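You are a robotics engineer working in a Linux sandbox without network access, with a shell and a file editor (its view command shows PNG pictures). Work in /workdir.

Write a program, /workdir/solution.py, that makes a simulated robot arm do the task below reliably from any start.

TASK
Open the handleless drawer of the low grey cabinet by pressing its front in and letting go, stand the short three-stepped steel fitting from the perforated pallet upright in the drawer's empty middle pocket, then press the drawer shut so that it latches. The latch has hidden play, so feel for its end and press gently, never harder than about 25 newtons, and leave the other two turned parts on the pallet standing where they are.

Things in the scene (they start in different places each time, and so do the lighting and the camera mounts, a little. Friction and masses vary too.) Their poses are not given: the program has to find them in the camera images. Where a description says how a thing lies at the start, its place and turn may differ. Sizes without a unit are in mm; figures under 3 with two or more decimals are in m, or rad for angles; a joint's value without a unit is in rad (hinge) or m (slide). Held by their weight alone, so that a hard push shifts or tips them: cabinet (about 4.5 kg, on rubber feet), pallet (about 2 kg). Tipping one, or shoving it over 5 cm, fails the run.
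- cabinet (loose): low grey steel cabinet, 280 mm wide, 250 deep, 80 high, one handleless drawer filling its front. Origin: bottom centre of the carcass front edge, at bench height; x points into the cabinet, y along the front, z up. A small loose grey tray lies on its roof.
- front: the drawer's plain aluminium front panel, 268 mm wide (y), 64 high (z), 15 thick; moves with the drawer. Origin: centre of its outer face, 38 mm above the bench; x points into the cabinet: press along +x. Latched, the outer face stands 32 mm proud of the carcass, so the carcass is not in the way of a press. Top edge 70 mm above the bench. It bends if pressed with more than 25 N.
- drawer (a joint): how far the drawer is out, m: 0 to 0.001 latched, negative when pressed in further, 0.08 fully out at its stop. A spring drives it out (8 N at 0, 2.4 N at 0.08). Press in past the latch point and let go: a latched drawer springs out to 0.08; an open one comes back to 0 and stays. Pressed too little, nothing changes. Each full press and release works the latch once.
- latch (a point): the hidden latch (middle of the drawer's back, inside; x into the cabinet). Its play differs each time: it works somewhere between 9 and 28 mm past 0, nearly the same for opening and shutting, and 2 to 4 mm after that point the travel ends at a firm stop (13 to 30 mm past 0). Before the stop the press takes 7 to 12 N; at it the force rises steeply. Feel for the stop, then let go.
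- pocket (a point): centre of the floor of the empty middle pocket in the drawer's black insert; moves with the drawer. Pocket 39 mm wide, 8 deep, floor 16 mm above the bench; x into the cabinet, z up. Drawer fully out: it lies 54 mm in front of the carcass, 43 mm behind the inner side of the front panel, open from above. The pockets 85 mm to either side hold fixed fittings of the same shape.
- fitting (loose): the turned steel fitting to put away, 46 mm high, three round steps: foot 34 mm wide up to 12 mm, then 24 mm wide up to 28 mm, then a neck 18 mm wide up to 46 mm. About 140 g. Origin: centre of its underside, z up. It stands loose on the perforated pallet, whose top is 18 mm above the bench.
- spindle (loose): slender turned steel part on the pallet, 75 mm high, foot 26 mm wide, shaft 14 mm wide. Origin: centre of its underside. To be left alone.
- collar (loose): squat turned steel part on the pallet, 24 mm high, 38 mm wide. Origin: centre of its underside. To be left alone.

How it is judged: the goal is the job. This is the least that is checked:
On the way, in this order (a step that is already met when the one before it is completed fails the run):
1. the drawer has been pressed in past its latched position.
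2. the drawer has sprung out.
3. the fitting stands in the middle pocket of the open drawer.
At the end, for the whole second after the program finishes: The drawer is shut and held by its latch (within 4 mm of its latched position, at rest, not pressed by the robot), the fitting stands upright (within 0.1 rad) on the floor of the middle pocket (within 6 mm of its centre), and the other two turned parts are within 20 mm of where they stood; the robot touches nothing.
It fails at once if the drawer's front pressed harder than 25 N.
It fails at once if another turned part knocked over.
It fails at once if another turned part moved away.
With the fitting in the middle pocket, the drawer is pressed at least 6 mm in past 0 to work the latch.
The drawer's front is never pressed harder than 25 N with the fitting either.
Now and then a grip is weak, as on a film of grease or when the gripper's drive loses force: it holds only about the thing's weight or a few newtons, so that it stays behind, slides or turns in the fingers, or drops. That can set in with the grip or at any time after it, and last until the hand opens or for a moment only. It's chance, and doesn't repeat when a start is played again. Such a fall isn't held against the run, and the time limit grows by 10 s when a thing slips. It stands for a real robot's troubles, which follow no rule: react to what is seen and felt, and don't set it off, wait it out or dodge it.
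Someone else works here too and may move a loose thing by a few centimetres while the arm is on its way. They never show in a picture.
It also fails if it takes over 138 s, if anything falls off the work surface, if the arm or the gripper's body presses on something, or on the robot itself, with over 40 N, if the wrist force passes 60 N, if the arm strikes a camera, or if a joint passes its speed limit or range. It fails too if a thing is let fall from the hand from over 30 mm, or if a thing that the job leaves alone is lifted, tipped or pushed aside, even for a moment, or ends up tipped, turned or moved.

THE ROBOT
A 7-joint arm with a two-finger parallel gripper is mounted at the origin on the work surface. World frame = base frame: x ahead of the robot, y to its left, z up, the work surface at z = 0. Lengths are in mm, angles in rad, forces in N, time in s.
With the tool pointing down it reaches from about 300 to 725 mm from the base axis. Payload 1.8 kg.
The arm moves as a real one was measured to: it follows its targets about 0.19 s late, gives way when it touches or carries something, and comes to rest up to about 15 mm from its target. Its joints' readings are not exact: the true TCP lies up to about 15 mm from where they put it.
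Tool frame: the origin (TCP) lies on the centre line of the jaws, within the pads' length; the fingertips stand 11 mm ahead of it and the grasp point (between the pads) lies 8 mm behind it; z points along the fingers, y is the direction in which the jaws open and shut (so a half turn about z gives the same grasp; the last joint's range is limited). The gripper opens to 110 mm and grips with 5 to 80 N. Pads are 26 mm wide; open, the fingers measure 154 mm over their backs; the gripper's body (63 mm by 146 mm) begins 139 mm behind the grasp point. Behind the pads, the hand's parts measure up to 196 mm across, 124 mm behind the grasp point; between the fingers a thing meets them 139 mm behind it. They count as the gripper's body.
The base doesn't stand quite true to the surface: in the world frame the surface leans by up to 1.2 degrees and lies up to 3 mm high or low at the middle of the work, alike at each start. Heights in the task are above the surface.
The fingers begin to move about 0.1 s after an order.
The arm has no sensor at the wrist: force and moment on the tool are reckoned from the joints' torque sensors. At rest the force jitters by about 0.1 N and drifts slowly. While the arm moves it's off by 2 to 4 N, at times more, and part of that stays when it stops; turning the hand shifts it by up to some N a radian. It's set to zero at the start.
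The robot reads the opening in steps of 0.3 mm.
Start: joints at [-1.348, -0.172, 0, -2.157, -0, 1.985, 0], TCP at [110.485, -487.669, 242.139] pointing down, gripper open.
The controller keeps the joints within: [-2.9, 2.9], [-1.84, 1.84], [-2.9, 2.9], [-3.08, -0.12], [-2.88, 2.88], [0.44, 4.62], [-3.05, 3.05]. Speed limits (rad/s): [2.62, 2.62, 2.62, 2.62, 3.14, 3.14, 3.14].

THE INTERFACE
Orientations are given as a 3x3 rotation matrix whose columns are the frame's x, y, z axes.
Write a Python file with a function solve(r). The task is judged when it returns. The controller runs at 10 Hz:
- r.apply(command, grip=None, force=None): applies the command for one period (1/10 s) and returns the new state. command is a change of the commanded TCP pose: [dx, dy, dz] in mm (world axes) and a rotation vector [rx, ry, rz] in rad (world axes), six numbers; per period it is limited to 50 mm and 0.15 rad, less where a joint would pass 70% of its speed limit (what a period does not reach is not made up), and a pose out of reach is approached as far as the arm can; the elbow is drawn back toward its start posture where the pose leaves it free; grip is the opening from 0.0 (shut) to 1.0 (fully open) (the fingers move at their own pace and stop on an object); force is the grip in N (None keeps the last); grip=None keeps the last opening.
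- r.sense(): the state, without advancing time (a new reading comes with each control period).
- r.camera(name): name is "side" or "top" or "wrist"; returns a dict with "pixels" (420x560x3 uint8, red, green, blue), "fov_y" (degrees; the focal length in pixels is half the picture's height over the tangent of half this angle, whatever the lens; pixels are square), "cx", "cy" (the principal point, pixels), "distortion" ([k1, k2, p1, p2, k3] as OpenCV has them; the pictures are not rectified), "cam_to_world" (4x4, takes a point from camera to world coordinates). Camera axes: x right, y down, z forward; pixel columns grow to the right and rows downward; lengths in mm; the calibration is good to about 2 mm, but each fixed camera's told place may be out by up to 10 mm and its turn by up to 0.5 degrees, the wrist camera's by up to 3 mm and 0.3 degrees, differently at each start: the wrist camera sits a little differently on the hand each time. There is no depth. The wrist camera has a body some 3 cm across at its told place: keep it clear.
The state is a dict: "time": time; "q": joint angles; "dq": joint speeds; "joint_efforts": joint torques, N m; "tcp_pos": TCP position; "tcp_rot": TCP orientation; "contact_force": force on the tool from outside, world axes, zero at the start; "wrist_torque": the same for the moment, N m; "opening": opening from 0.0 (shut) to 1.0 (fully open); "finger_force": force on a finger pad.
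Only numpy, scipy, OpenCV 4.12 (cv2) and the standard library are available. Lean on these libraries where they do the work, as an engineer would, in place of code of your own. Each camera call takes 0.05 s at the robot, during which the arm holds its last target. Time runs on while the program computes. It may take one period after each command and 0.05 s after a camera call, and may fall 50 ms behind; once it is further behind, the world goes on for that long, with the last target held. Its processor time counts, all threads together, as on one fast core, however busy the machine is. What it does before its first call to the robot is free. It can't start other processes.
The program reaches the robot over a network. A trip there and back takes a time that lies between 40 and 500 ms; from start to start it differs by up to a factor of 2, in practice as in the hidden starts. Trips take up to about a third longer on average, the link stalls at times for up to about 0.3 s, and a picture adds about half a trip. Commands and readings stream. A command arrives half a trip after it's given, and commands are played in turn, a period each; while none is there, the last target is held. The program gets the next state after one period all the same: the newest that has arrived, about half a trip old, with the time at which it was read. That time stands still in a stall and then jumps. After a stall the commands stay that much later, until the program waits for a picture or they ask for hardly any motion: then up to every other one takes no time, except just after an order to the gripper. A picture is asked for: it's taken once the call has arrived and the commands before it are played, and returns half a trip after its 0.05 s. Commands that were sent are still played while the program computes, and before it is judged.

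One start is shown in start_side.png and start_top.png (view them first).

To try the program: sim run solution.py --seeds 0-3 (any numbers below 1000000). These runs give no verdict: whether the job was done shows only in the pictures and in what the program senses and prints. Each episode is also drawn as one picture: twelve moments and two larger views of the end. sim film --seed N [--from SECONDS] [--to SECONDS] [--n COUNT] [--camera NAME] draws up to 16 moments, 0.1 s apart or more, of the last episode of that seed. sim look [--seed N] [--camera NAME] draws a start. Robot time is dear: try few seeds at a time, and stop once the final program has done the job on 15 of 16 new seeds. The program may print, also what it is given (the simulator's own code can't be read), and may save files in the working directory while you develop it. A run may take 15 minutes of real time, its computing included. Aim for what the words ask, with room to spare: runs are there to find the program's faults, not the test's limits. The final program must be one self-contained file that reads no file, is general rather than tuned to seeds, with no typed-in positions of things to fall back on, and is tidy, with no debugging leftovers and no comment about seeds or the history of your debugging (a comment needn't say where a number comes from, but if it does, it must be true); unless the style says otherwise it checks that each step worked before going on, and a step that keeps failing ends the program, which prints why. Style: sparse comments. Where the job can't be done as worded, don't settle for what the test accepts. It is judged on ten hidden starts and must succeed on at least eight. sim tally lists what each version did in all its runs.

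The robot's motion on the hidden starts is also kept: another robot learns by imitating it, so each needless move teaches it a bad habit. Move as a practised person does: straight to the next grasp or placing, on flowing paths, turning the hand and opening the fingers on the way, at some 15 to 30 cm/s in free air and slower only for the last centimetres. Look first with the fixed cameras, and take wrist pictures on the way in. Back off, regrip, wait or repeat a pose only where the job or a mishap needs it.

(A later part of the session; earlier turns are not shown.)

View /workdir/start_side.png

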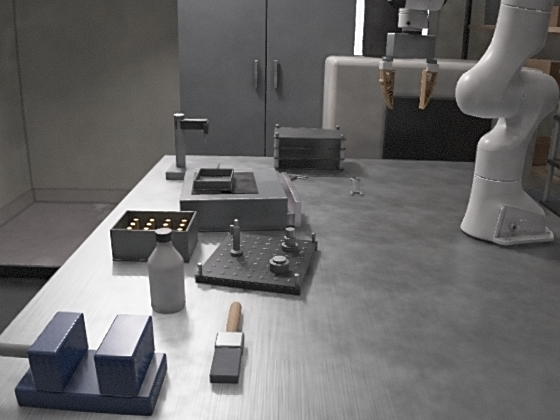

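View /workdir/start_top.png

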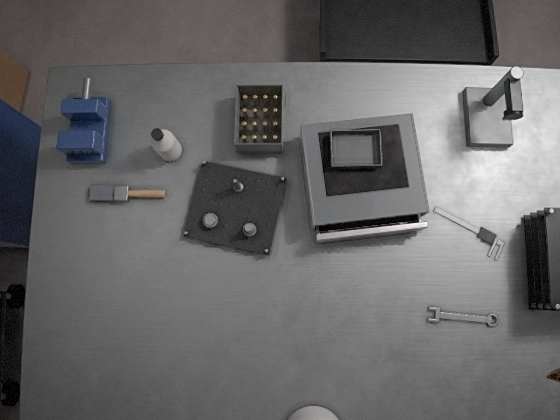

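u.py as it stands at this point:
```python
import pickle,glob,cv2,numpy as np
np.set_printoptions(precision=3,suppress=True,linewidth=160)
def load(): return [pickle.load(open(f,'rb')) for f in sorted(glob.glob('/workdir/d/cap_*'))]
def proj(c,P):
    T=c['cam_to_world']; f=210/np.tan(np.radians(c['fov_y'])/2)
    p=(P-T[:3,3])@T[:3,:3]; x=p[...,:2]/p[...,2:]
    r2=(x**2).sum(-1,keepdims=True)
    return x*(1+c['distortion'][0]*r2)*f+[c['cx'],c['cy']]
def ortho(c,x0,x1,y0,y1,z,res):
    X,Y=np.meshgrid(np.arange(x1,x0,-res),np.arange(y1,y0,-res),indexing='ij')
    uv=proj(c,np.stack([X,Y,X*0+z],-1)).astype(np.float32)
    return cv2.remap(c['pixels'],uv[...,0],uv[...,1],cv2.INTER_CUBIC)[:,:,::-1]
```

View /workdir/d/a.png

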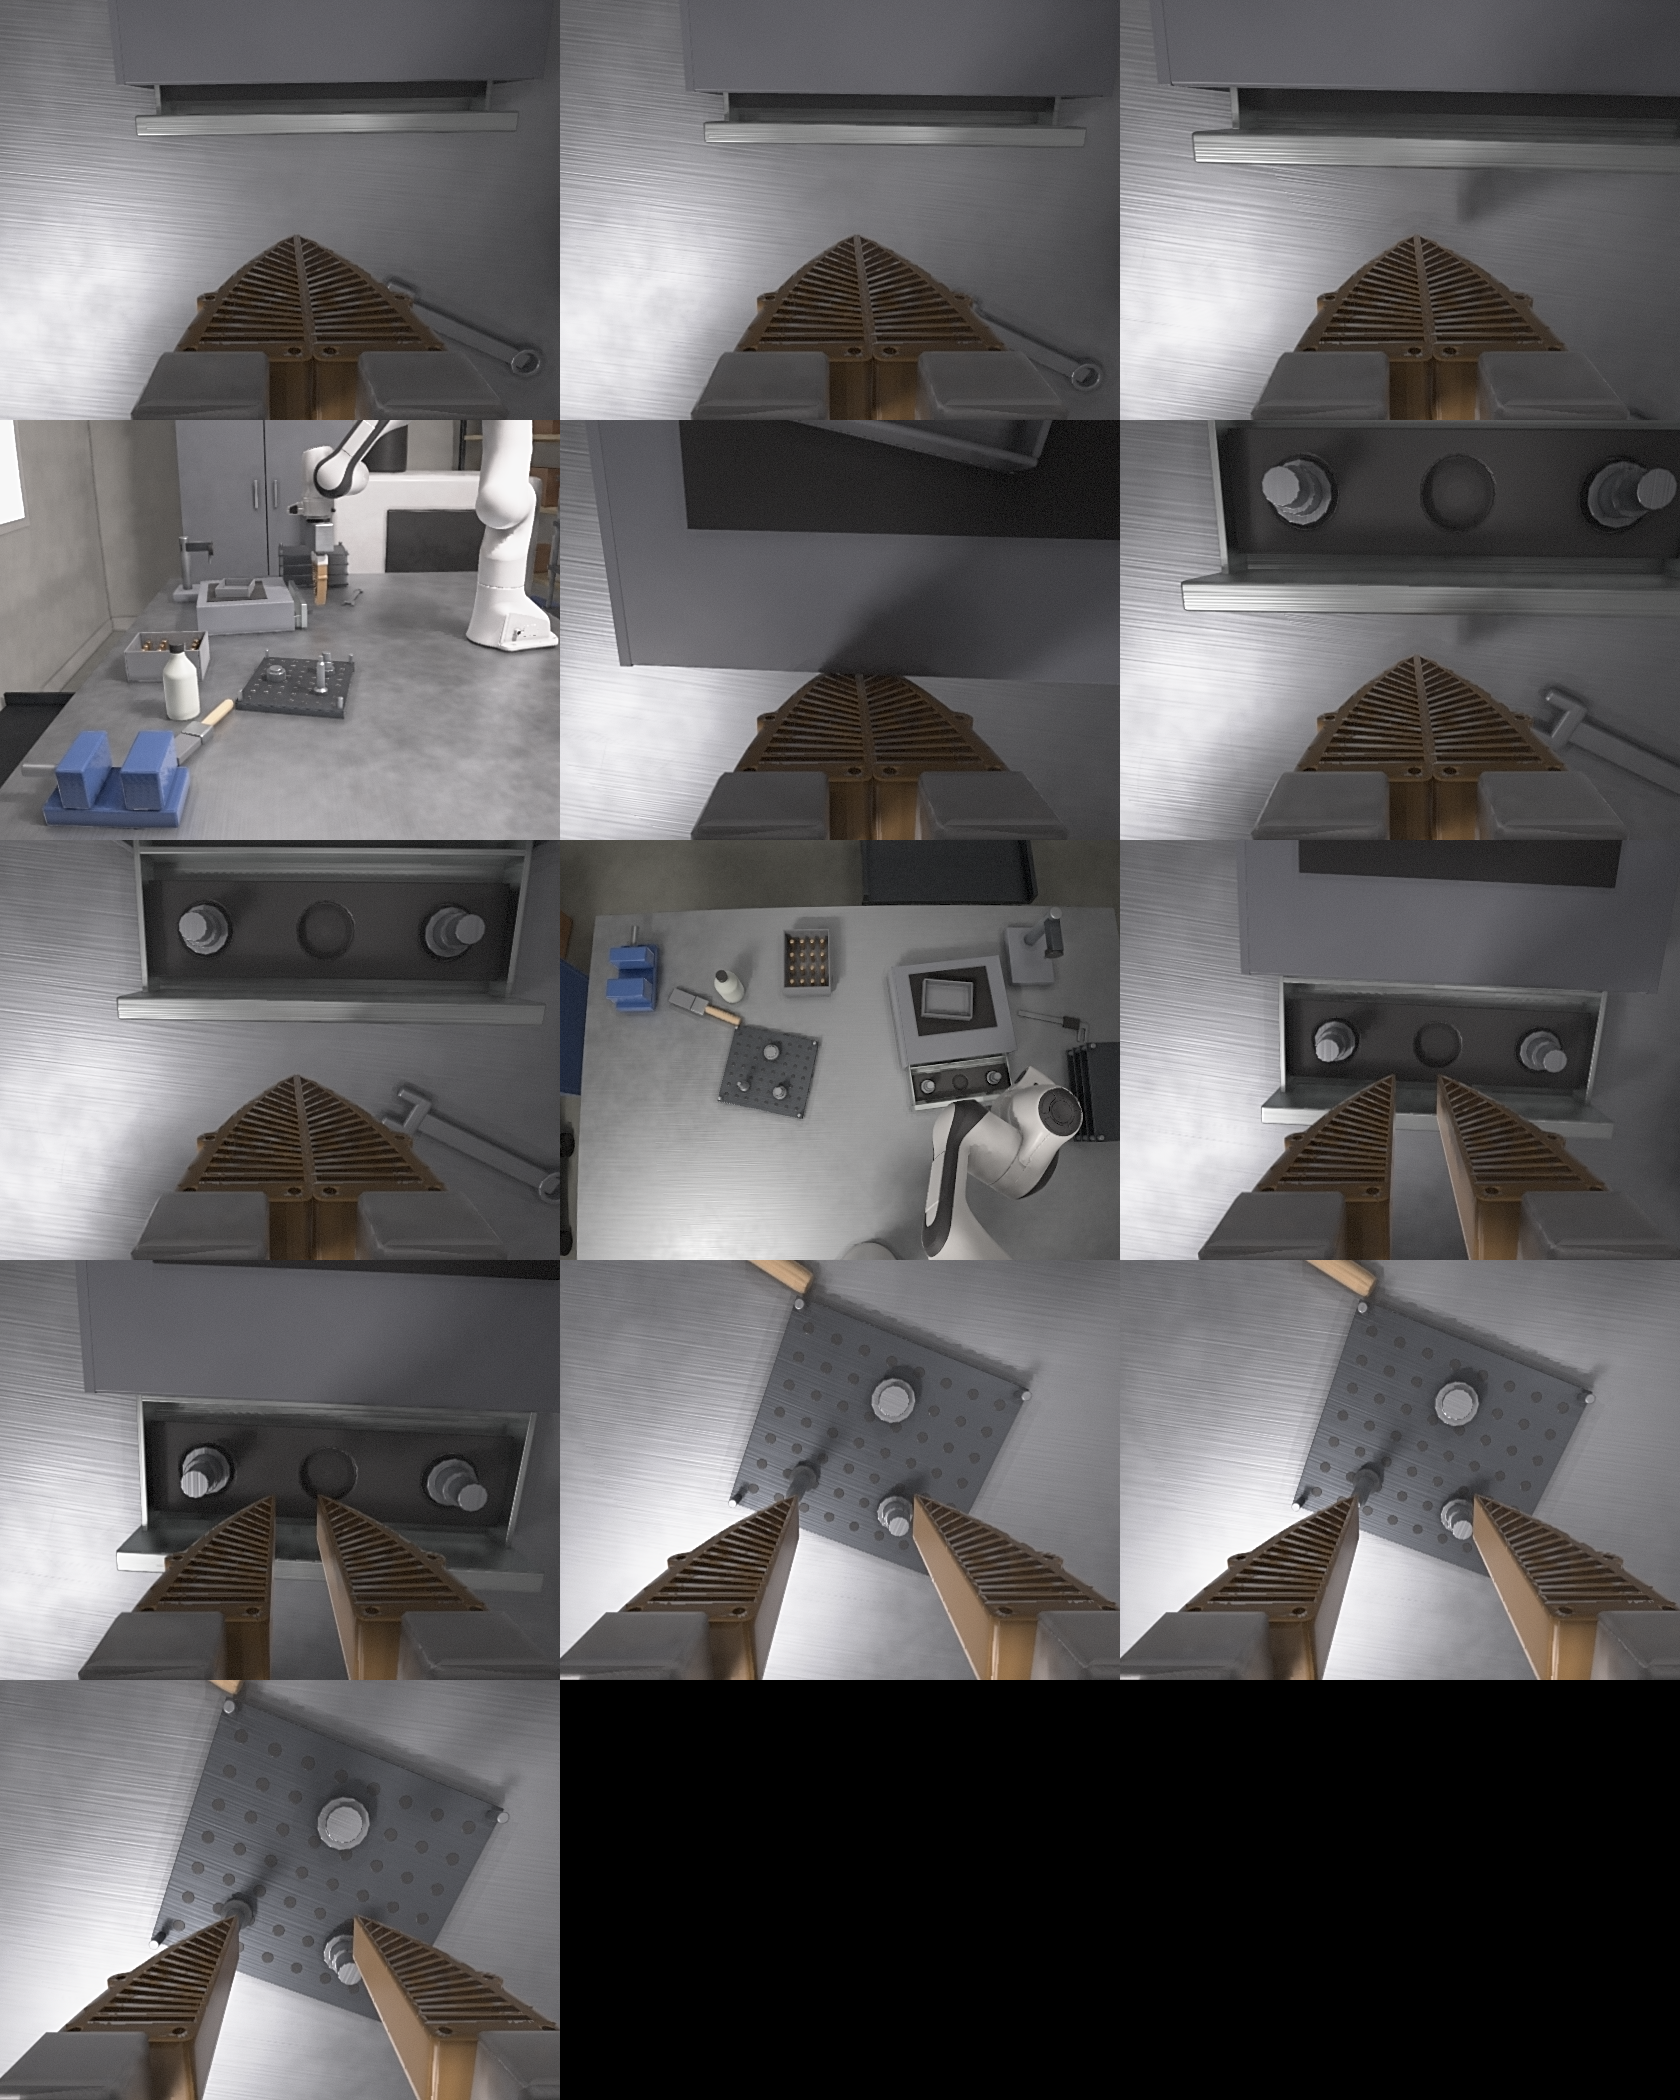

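```bash
cd /workdir; cat > kin.py <<'E'
import numpy as np
from scipy.spatial.transform import Rotation as Rot
DH=[(0,.333,0),(0,0,-np.pi/2),(0,.316,np.pi/2),(.0825,0,np.pi/2),(-.0825,.384,-np.pi/2),(0,0,np.pi/2),(.088,0,np.pi/2)]
def frames(q):
    T=np.eye(4);o=[]
    for (a,d,al),t in zip(DH,q):
        ca,sa,c,s=np.cos(al),np.sin(al),np.cos(t),np.sin(t)
        T=T@np.array([[c,-s,0,a],[s*ca,c*ca,-sa,-d*sa],[s*sa,c*sa,ca,d*ca],[0,0,0,1]]);o.append(T)
    return o
def jac(q,L):
    F=frames(q);p=F[-1][:3,3]+F[-1][:3,2]*L
    return p,F[-1][:3,:3],np.array([np.r_[np.cross(T[:3,2],p-T[:3,3]),T[:3,2]] for T in F]).T
E
python -c "
from u import *
from kin import *
log,pics,o,yaw=pickle.load(open(sorted(glob.glob('d/e1_*'))[-1],'rb'))
for k in (0,100,300):
    s=log[k][3];T=frames(s['q'])[-1];print(T[:3,:3].T@(s['tcp_pos']-T[:3,3]*1000),(T[:3,:3].T@s['tcp_rot']).ravel())
L=(T[:3,:3].T@(s['tcp_pos']-T[:3,3]*1000))[2]/1000
q0=log[0][3]['q'];qc=q0.copy()
for k,(t,p,R,s) in enumerate(log):
    for i in range(3):
        pp,RR,J=jac(qc,L);Jp=np.linalg.pinv(J)
        qc=qc+Jp@np.r_[p/1000-pp,Rot.from_matrix(R@RR.T).as_rotvec()]+(np.eye(7)-Jp@J)@(q0-qc)*.1
    if k%6==0: print(t,'%.1f'%s['time'],np.round(s['q'],3),np.round((qc-s['q'])*1000),np.round(s['dq']*1000))
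z=lambda i,x,y:cv2.resize(pics[i][2]['pixels'][y-50:y+50,x-50:x+50,::-1],None,fx=5,fy=5,interpolation=cv2.INTER_CUBIC)
cv2.imwrite('d/a.png',np.vstack([np.hstack([z(13,343,143),z(13,238,235),z(12,340,255)]),np.hstack([z(10,207,215),z(10,330,215),z(10,457,228)]),np.hstack([z(4,322,255),z(4,275,255),z(10,297,250)])]))
"
```

View /workdir/d/a.png

```text
[ -0.   -0.  337.3] [ 1.  0. -0. -0.  1. -0. -0.  0.  1.]
[  0.   -0.  337.3] [ 1. -0.  0.  0.  1. -0. -0.  0.  1.]
Traceback (most recent call last):
  File "<string>", line 6, in <module>
    s=log[k][3];T=frames(s['q'])[-1];print(T[:3,:3].T@(s['tcp_pos']-T[:3,3]*1000),(T[:3,:3].T@s['tcp_rot']).ravel())
      ~~~^^^
IndexError: list index out of range
```

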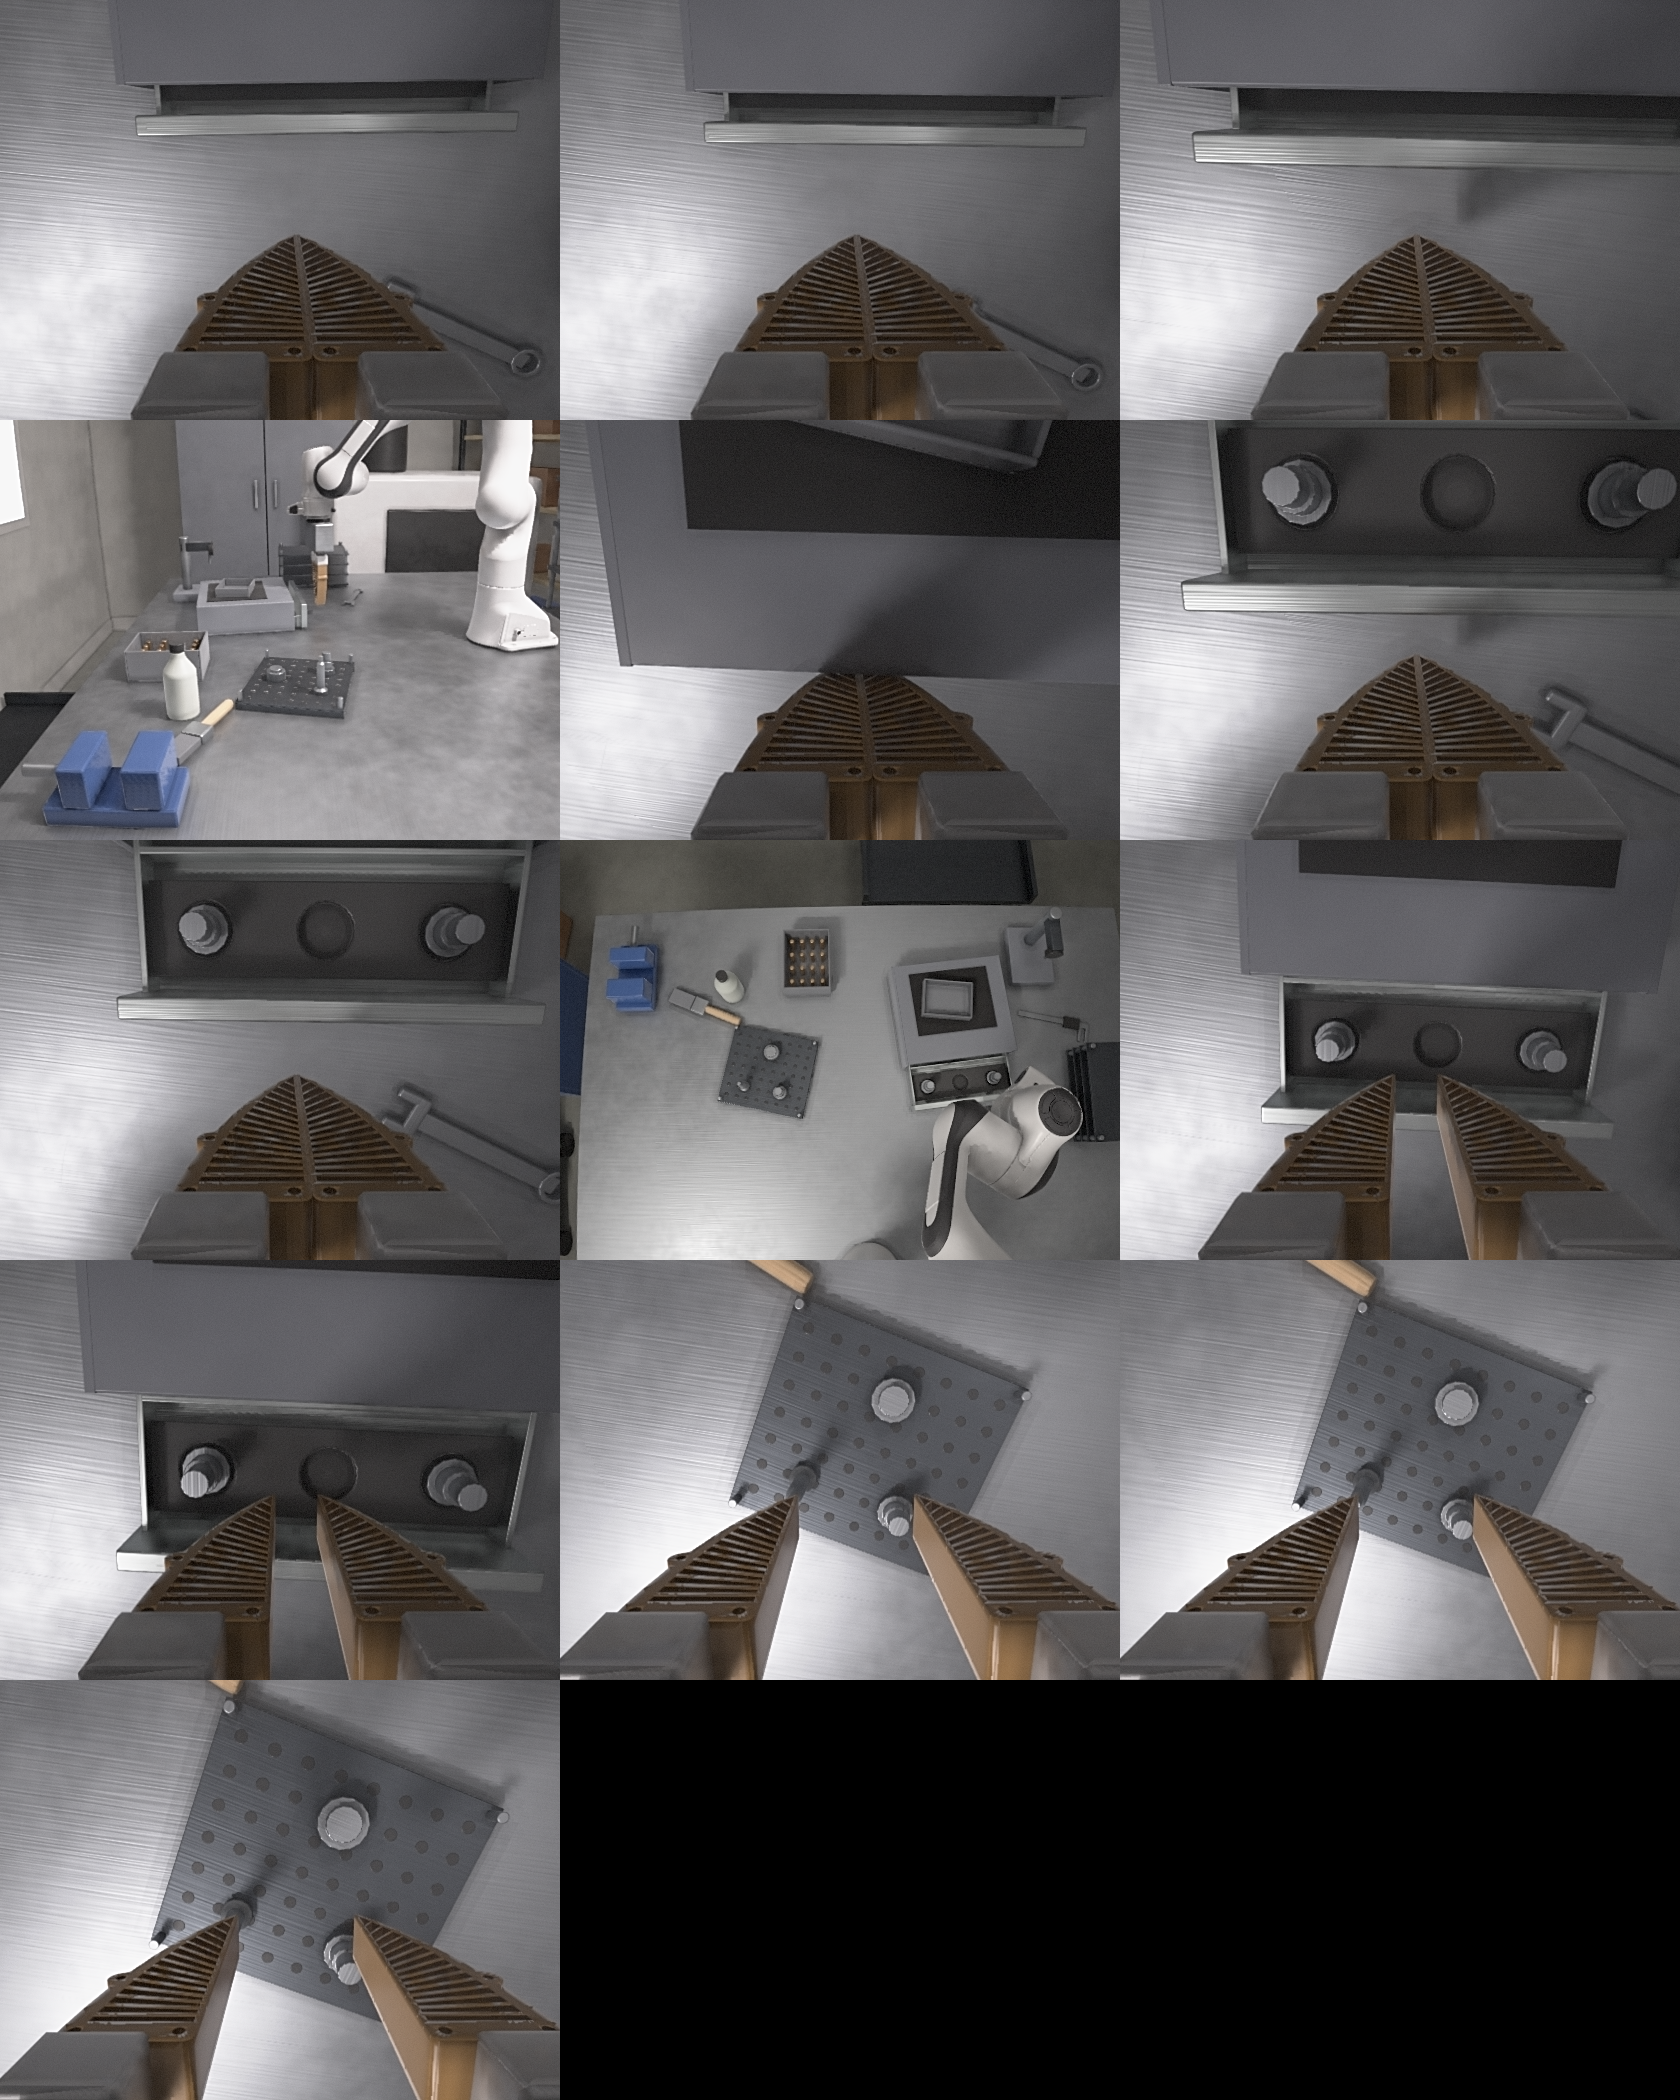

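```bash
cd /workdir; python -c "
from u import *
from kin import *
log,pics,o,yaw=pickle.load(open(sorted(glob.glob('d/e1_*'))[-1],'rb'))
L=.3373
q0=log[0][3]['q'];qc=q0.copy()
for k,(t,p,R,s) in enumerate(log):
    for i in range(3):
        pp,RR,J=jac(qc,L);Jp=np.linalg.pinv(J)
        qc=qc+Jp@np.r_[p/1000-pp,Rot.from_matrix(R@RR.T).as_rotvec()]+(np.eye(7)-Jp@J)@(q0-qc)*.1
    if k%7==0: print(t,'%.1f'%s['time'],np.round(s['q'],3),np.round((qc-s['q'])*1000),np.round(s['dq']*1000))
z=lambda i,x,y:cv2.resize(pics[i][2]['pixels'][y-50:y+50,x-50:x+50,::-1],None,fx=5,fy=5,interpolation=cv2.INTER_CUBIC)
cv2.imwrite('d/a.png',np.vstack([np.hstack([z(13,343,143),z(13,238,235),z(12,340,255)]),np.hstack([z(10,207,215),z(10,330,215),z(10,457,228)]),np.hstack([z(4,322,255),z(4,275,255),z(10,297,250)])]))
"
```

View /workdir/d/a.png

```text
go 0.5 [-1.348 -0.172  0.    -2.156  0.     1.985  0.   ] [ 2. -2.  1. -3.  0.  1. -3.] [ 2. -1. -1. -3.  0.  1. -1.]
go 1.2 [-1.328 -0.173  0.016 -2.169 -0.     1.985 -0.025] [  69.  -78.   44. -115.   17.   51. -125.] [ 113.  -12.   81.  -90.    1.   -1. -160.]
go 1.9 [-1.181 -0.242  0.097 -2.307  0.006  2.042 -0.208] [ 114.  -47.   77. -100.   52.   79. -186.] [ 296.  -95.  141. -214.   48.  125. -328.]
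go 2.6 [-0.951 -0.256  0.193 -2.4    0.033  2.136 -0.437] [  43.   61.  111.   11.   39.   66. -161.] [ 323.   46.  117.  -41.    8.  122. -292.]
go 3.7 [-0.738 -0.14   0.237 -2.367  0.034  2.221 -0.627] [-141.    7.  134.   15.   27.    6.  -41.] [  0.  18.  -1.  12.  -1.  -0. -22.]
dn 4.8 [-0.696 -0.139  0.193 -2.366  0.034  2.221 -0.631] [-190.   46.  189.  -16.   12.   74.  -26.] [ 4.  2. -3. -3. -0.  0.  0.]
dn 5.5 [-0.67   0.009  0.168 -2.43   0.021  2.432 -0.63 ] [-265.   48.  263.   -8.  -60.   57.   36.] [  52.  418.  -67. -101.  -55.  424.    3.]
press 7.1 [-0.631  0.062  0.129 -2.435  0.016  2.481 -0.63 ] [-311.    3.  313.    7.  -61.    5.   45.] [ 23.  -2. -19.  -1.  -1.   2.   2.]
press 7.8 [-0.602  0.062  0.107 -2.429  0.016  2.481 -0.63 ] [-340.   17.  342.   18.  -72.    0.   60.] [ 41.   1. -29.   9.  -2.  -3.   0.]
press 8.5 [-0.577  0.063  0.088 -2.42   0.016  2.481 -0.629] [-364.   31.  367.   28.  -83.   -5.   74.] [ 33.  12. -22.  20.   0.  -2.   9.]
press 9.2 [-0.555  0.076  0.073 -2.404  0.016  2.481 -0.622] [-384.   33.  386.   30.  -93.  -10.   82.] [ 30.  21. -18.  24.  -0.   1.  11.]
press 9.9 [-0.536  0.089  0.062 -2.388  0.016  2.481 -0.615] [-400.   35.  402.   31. -104.  -15.   89.] [ 24.  18. -15.  25.  -1.   3.   9.]
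press 10.6 [-0.52   0.103  0.053 -2.371  0.016  2.481 -0.608] [-412.   36.  414.   33. -115.  -21.   97.] [ 21.  20. -10.  25.   2.   2.  10.]
press 11.3 [-0.506  0.116  0.046 -2.354  0.016  2.481 -0.602] [-421.   37.  424.   34. -125.  -27.  104.] [20. 18. -8. 22.  1. -1. 12.]
press 12.0 [-0.496  0.127  0.039 -2.34   0.016  2.476 -0.596] [-427.   42.  433.   39. -135.  -28.  112.] [ 13.   6. -10.  16.   2. -23.   7.]
press 12.7 [-0.488  0.134  0.032 -2.328  0.016  2.461 -0.592] [-429.   50.  441.   46. -145.  -19.  121.] [ 12.   8. -10.  18.  -0. -23.   5.]
press 13.4 [-0.48   0.14   0.026 -2.315  0.014  2.446 -0.587] [-430.   58.  448.   52. -154.  -11.  129.] [ 10.  12.  -9.  18.  -7. -21.  11.]
press 14.1 [-0.473  0.15   0.022 -2.3    0.012  2.435 -0.581] [-431.   64.  453.   57. -161.   -6.  135.] [ 14.  15.  -5.  26.  -0. -13.   8.]
press 14.8 [-0.465  0.162  0.019 -2.282  0.011  2.427 -0.575] [-431.   67.  455.   59. -169.   -5.  141.] [ 11.  18.  -5.  26.  -2. -14.   9.]
press 15.5 [-0.457  0.174  0.016 -2.264  0.011  2.418 -0.569] [-431.   70.  457.   60. -177.   -4.  146.] [  9.  15.  -2.  24.  -1. -13.   8.]
press 16.2 [-0.451  0.184  0.014 -2.247  0.009  2.407 -0.563] [-429.   74.  458.   64. -183.   -0.  152.] [  7.  11.  -6.  17.  -4. -22.  11.]
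press 16.9 [-0.444  0.195  0.012 -2.23   0.007  2.396 -0.557] [-426.   79.  459.   67. -189.    3.  156.] [ 9. 19. -1. 27. -3. -9. 10.]
press 17.6 [-0.438  0.207  0.01  -2.211  0.006  2.388 -0.552] [-424.   81.  458.   69. -196.    4.  161.] [  9.  19.  -1.  28.  -4. -12.   8.]
press 18.3 [-0.432  0.22   0.009 -2.192  0.006  2.379 -0.546] [-420.   83.  457.   71. -202.    4.  165.] [ 7. 17. -2. 28. -0. -9.  7.]
press 19.0 [-0.427  0.228  0.006 -2.177  0.002  2.362 -0.54 ] [-415.   90.  457.   77. -205.   14.  169.] [ 10.  11.  -6.  24.  -7. -23.  10.]
press 19.7 [-0.422  0.236  0.003 -2.162 -0.002  2.345 -0.535] [-409.   97.  457.   83. -207.   23.  172.] [  4.  11.  -4.  21.  -5. -28.   7.]
hold 20.4 [-0.419  0.241  0.001 -2.152 -0.004  2.333 -0.532] [-412.   91.  459.   74. -204.   35.  169.] [ 3.  0. -3. -1.  1. -2.  1.]
back 21.5 [-0.417  0.241 -0.001 -2.152 -0.004  2.333 -0.532] [-429.   67.  464.   38. -193.   48.  154.] [-1. -0.  0. -1.  1.  2. -1.]
back 22.2 [-0.417  0.241 -0.005 -2.166 -0.004  2.346 -0.532] [-502.  -59.  480. -118. -124.   96.   59.] [   0.  -24.  -36. -124.    1.  103.   -3.]
back 22.9 [-0.442  0.138 -0.03  -2.334 -0.004  2.422 -0.572] [-520. -116.  470. -146.  -11.   77.  -58.] [ -66. -190.  -32. -279.    2.  104. -104.]
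back 23.6 [-0.491  0.014 -0.055 -2.505 -0.004  2.486 -0.648] [-447.  -99.  411.  -98.   55.   37.  -97.] [ -70. -160.  -30. -190.   -0.   65.  -99.]
back 24.3 [-0.525 -0.059 -0.063 -2.587 -0.004  2.507 -0.69 ] [-393.  -38.  391.  -30.   58.   18.  -66.] [-12. -30.   4. -30.   1.   8. -12.]
pocket 26.2 [-0.537 -0.282 -0.054 -2.522 -0.004  2.251 -0.692] [-320.    0.  321.   14.   97.  -18.  -86.] [-2. -2.  2. -1. -2.  2. -0.]
pocket 26.9 [-0.526 -0.192  0.008 -2.421 -0.004  2.251 -0.648] [-353.  124.  395.  139.   38.  -32.   31.] [114. 468. 172. 513.   2.  -0. 249.]
pocket 28.0 [-0.502 -0.068  0.031 -2.301 -0.004  2.247 -0.607] [-396.   76.  395.  -29.   -1.   92.   18.] [ 0.  2.  0. -3. -4. -3. -1.]
pocket 28.7 [-0.502  0.033  0.03  -2.331 -0.004  2.347 -0.606] [-412.   -8.  413.   -7.  -11.   14.   25.] [ 2.  7. -2. -1.  1.  9. -1.]
pallet 29.8 [-0.502 -0.017  0.029 -2.288 -0.004  2.268 -0.606] [-382.  -79.  398.    6.   53.  -75.   -2.] [   1. -294.   -4.  220.   -2. -443.   -3.]
pallet 30.5 [-0.452 -0.077  0.048 -2.283 -0.004  2.208 -0.539] [-321. -112.  449.  -74.  114.  -20.   72.] [135. -69. 118. -85.  -1.  -2. 240.]
pallet 31.2 [-0.316 -0.151  0.162 -2.347  0.016  2.2   -0.308] [-311.  -77.  490.   -8.  150.  -34.  106.] [247. -70. 193. -39.  49. -18. 400.]
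pallet 31.9 [-0.129 -0.16   0.288 -2.336  0.033  2.194 -0.005] [-414.   52.  563.  118.   64.  -50.  137.] [272.  26. 145. 111.  -0. -35. 427.]
pallet 32.6 [ 0.05  -0.048  0.34  -2.191  0.033  2.165  0.241] [-477.  109.  561.  114.  -89.  -50.  141.] [231. 192.   2. 235. -17. -52. 254.]
pallet 33.8 [ 0.162  0.036  0.305 -2.093  0.011  2.14   0.334] [-551.   35.  569.   26.  -74.  -28.   62.] [ 90.   1. -91.   1.   1.  -2.  -0.]
pallet 34.9 [ 0.229  0.058  0.239 -2.098  0.007  2.154  0.336] [-558.  103.  580.  -35. -157.   84.  120.] [  87.  204.  -87. -114.  -48.  282.   30.]
```

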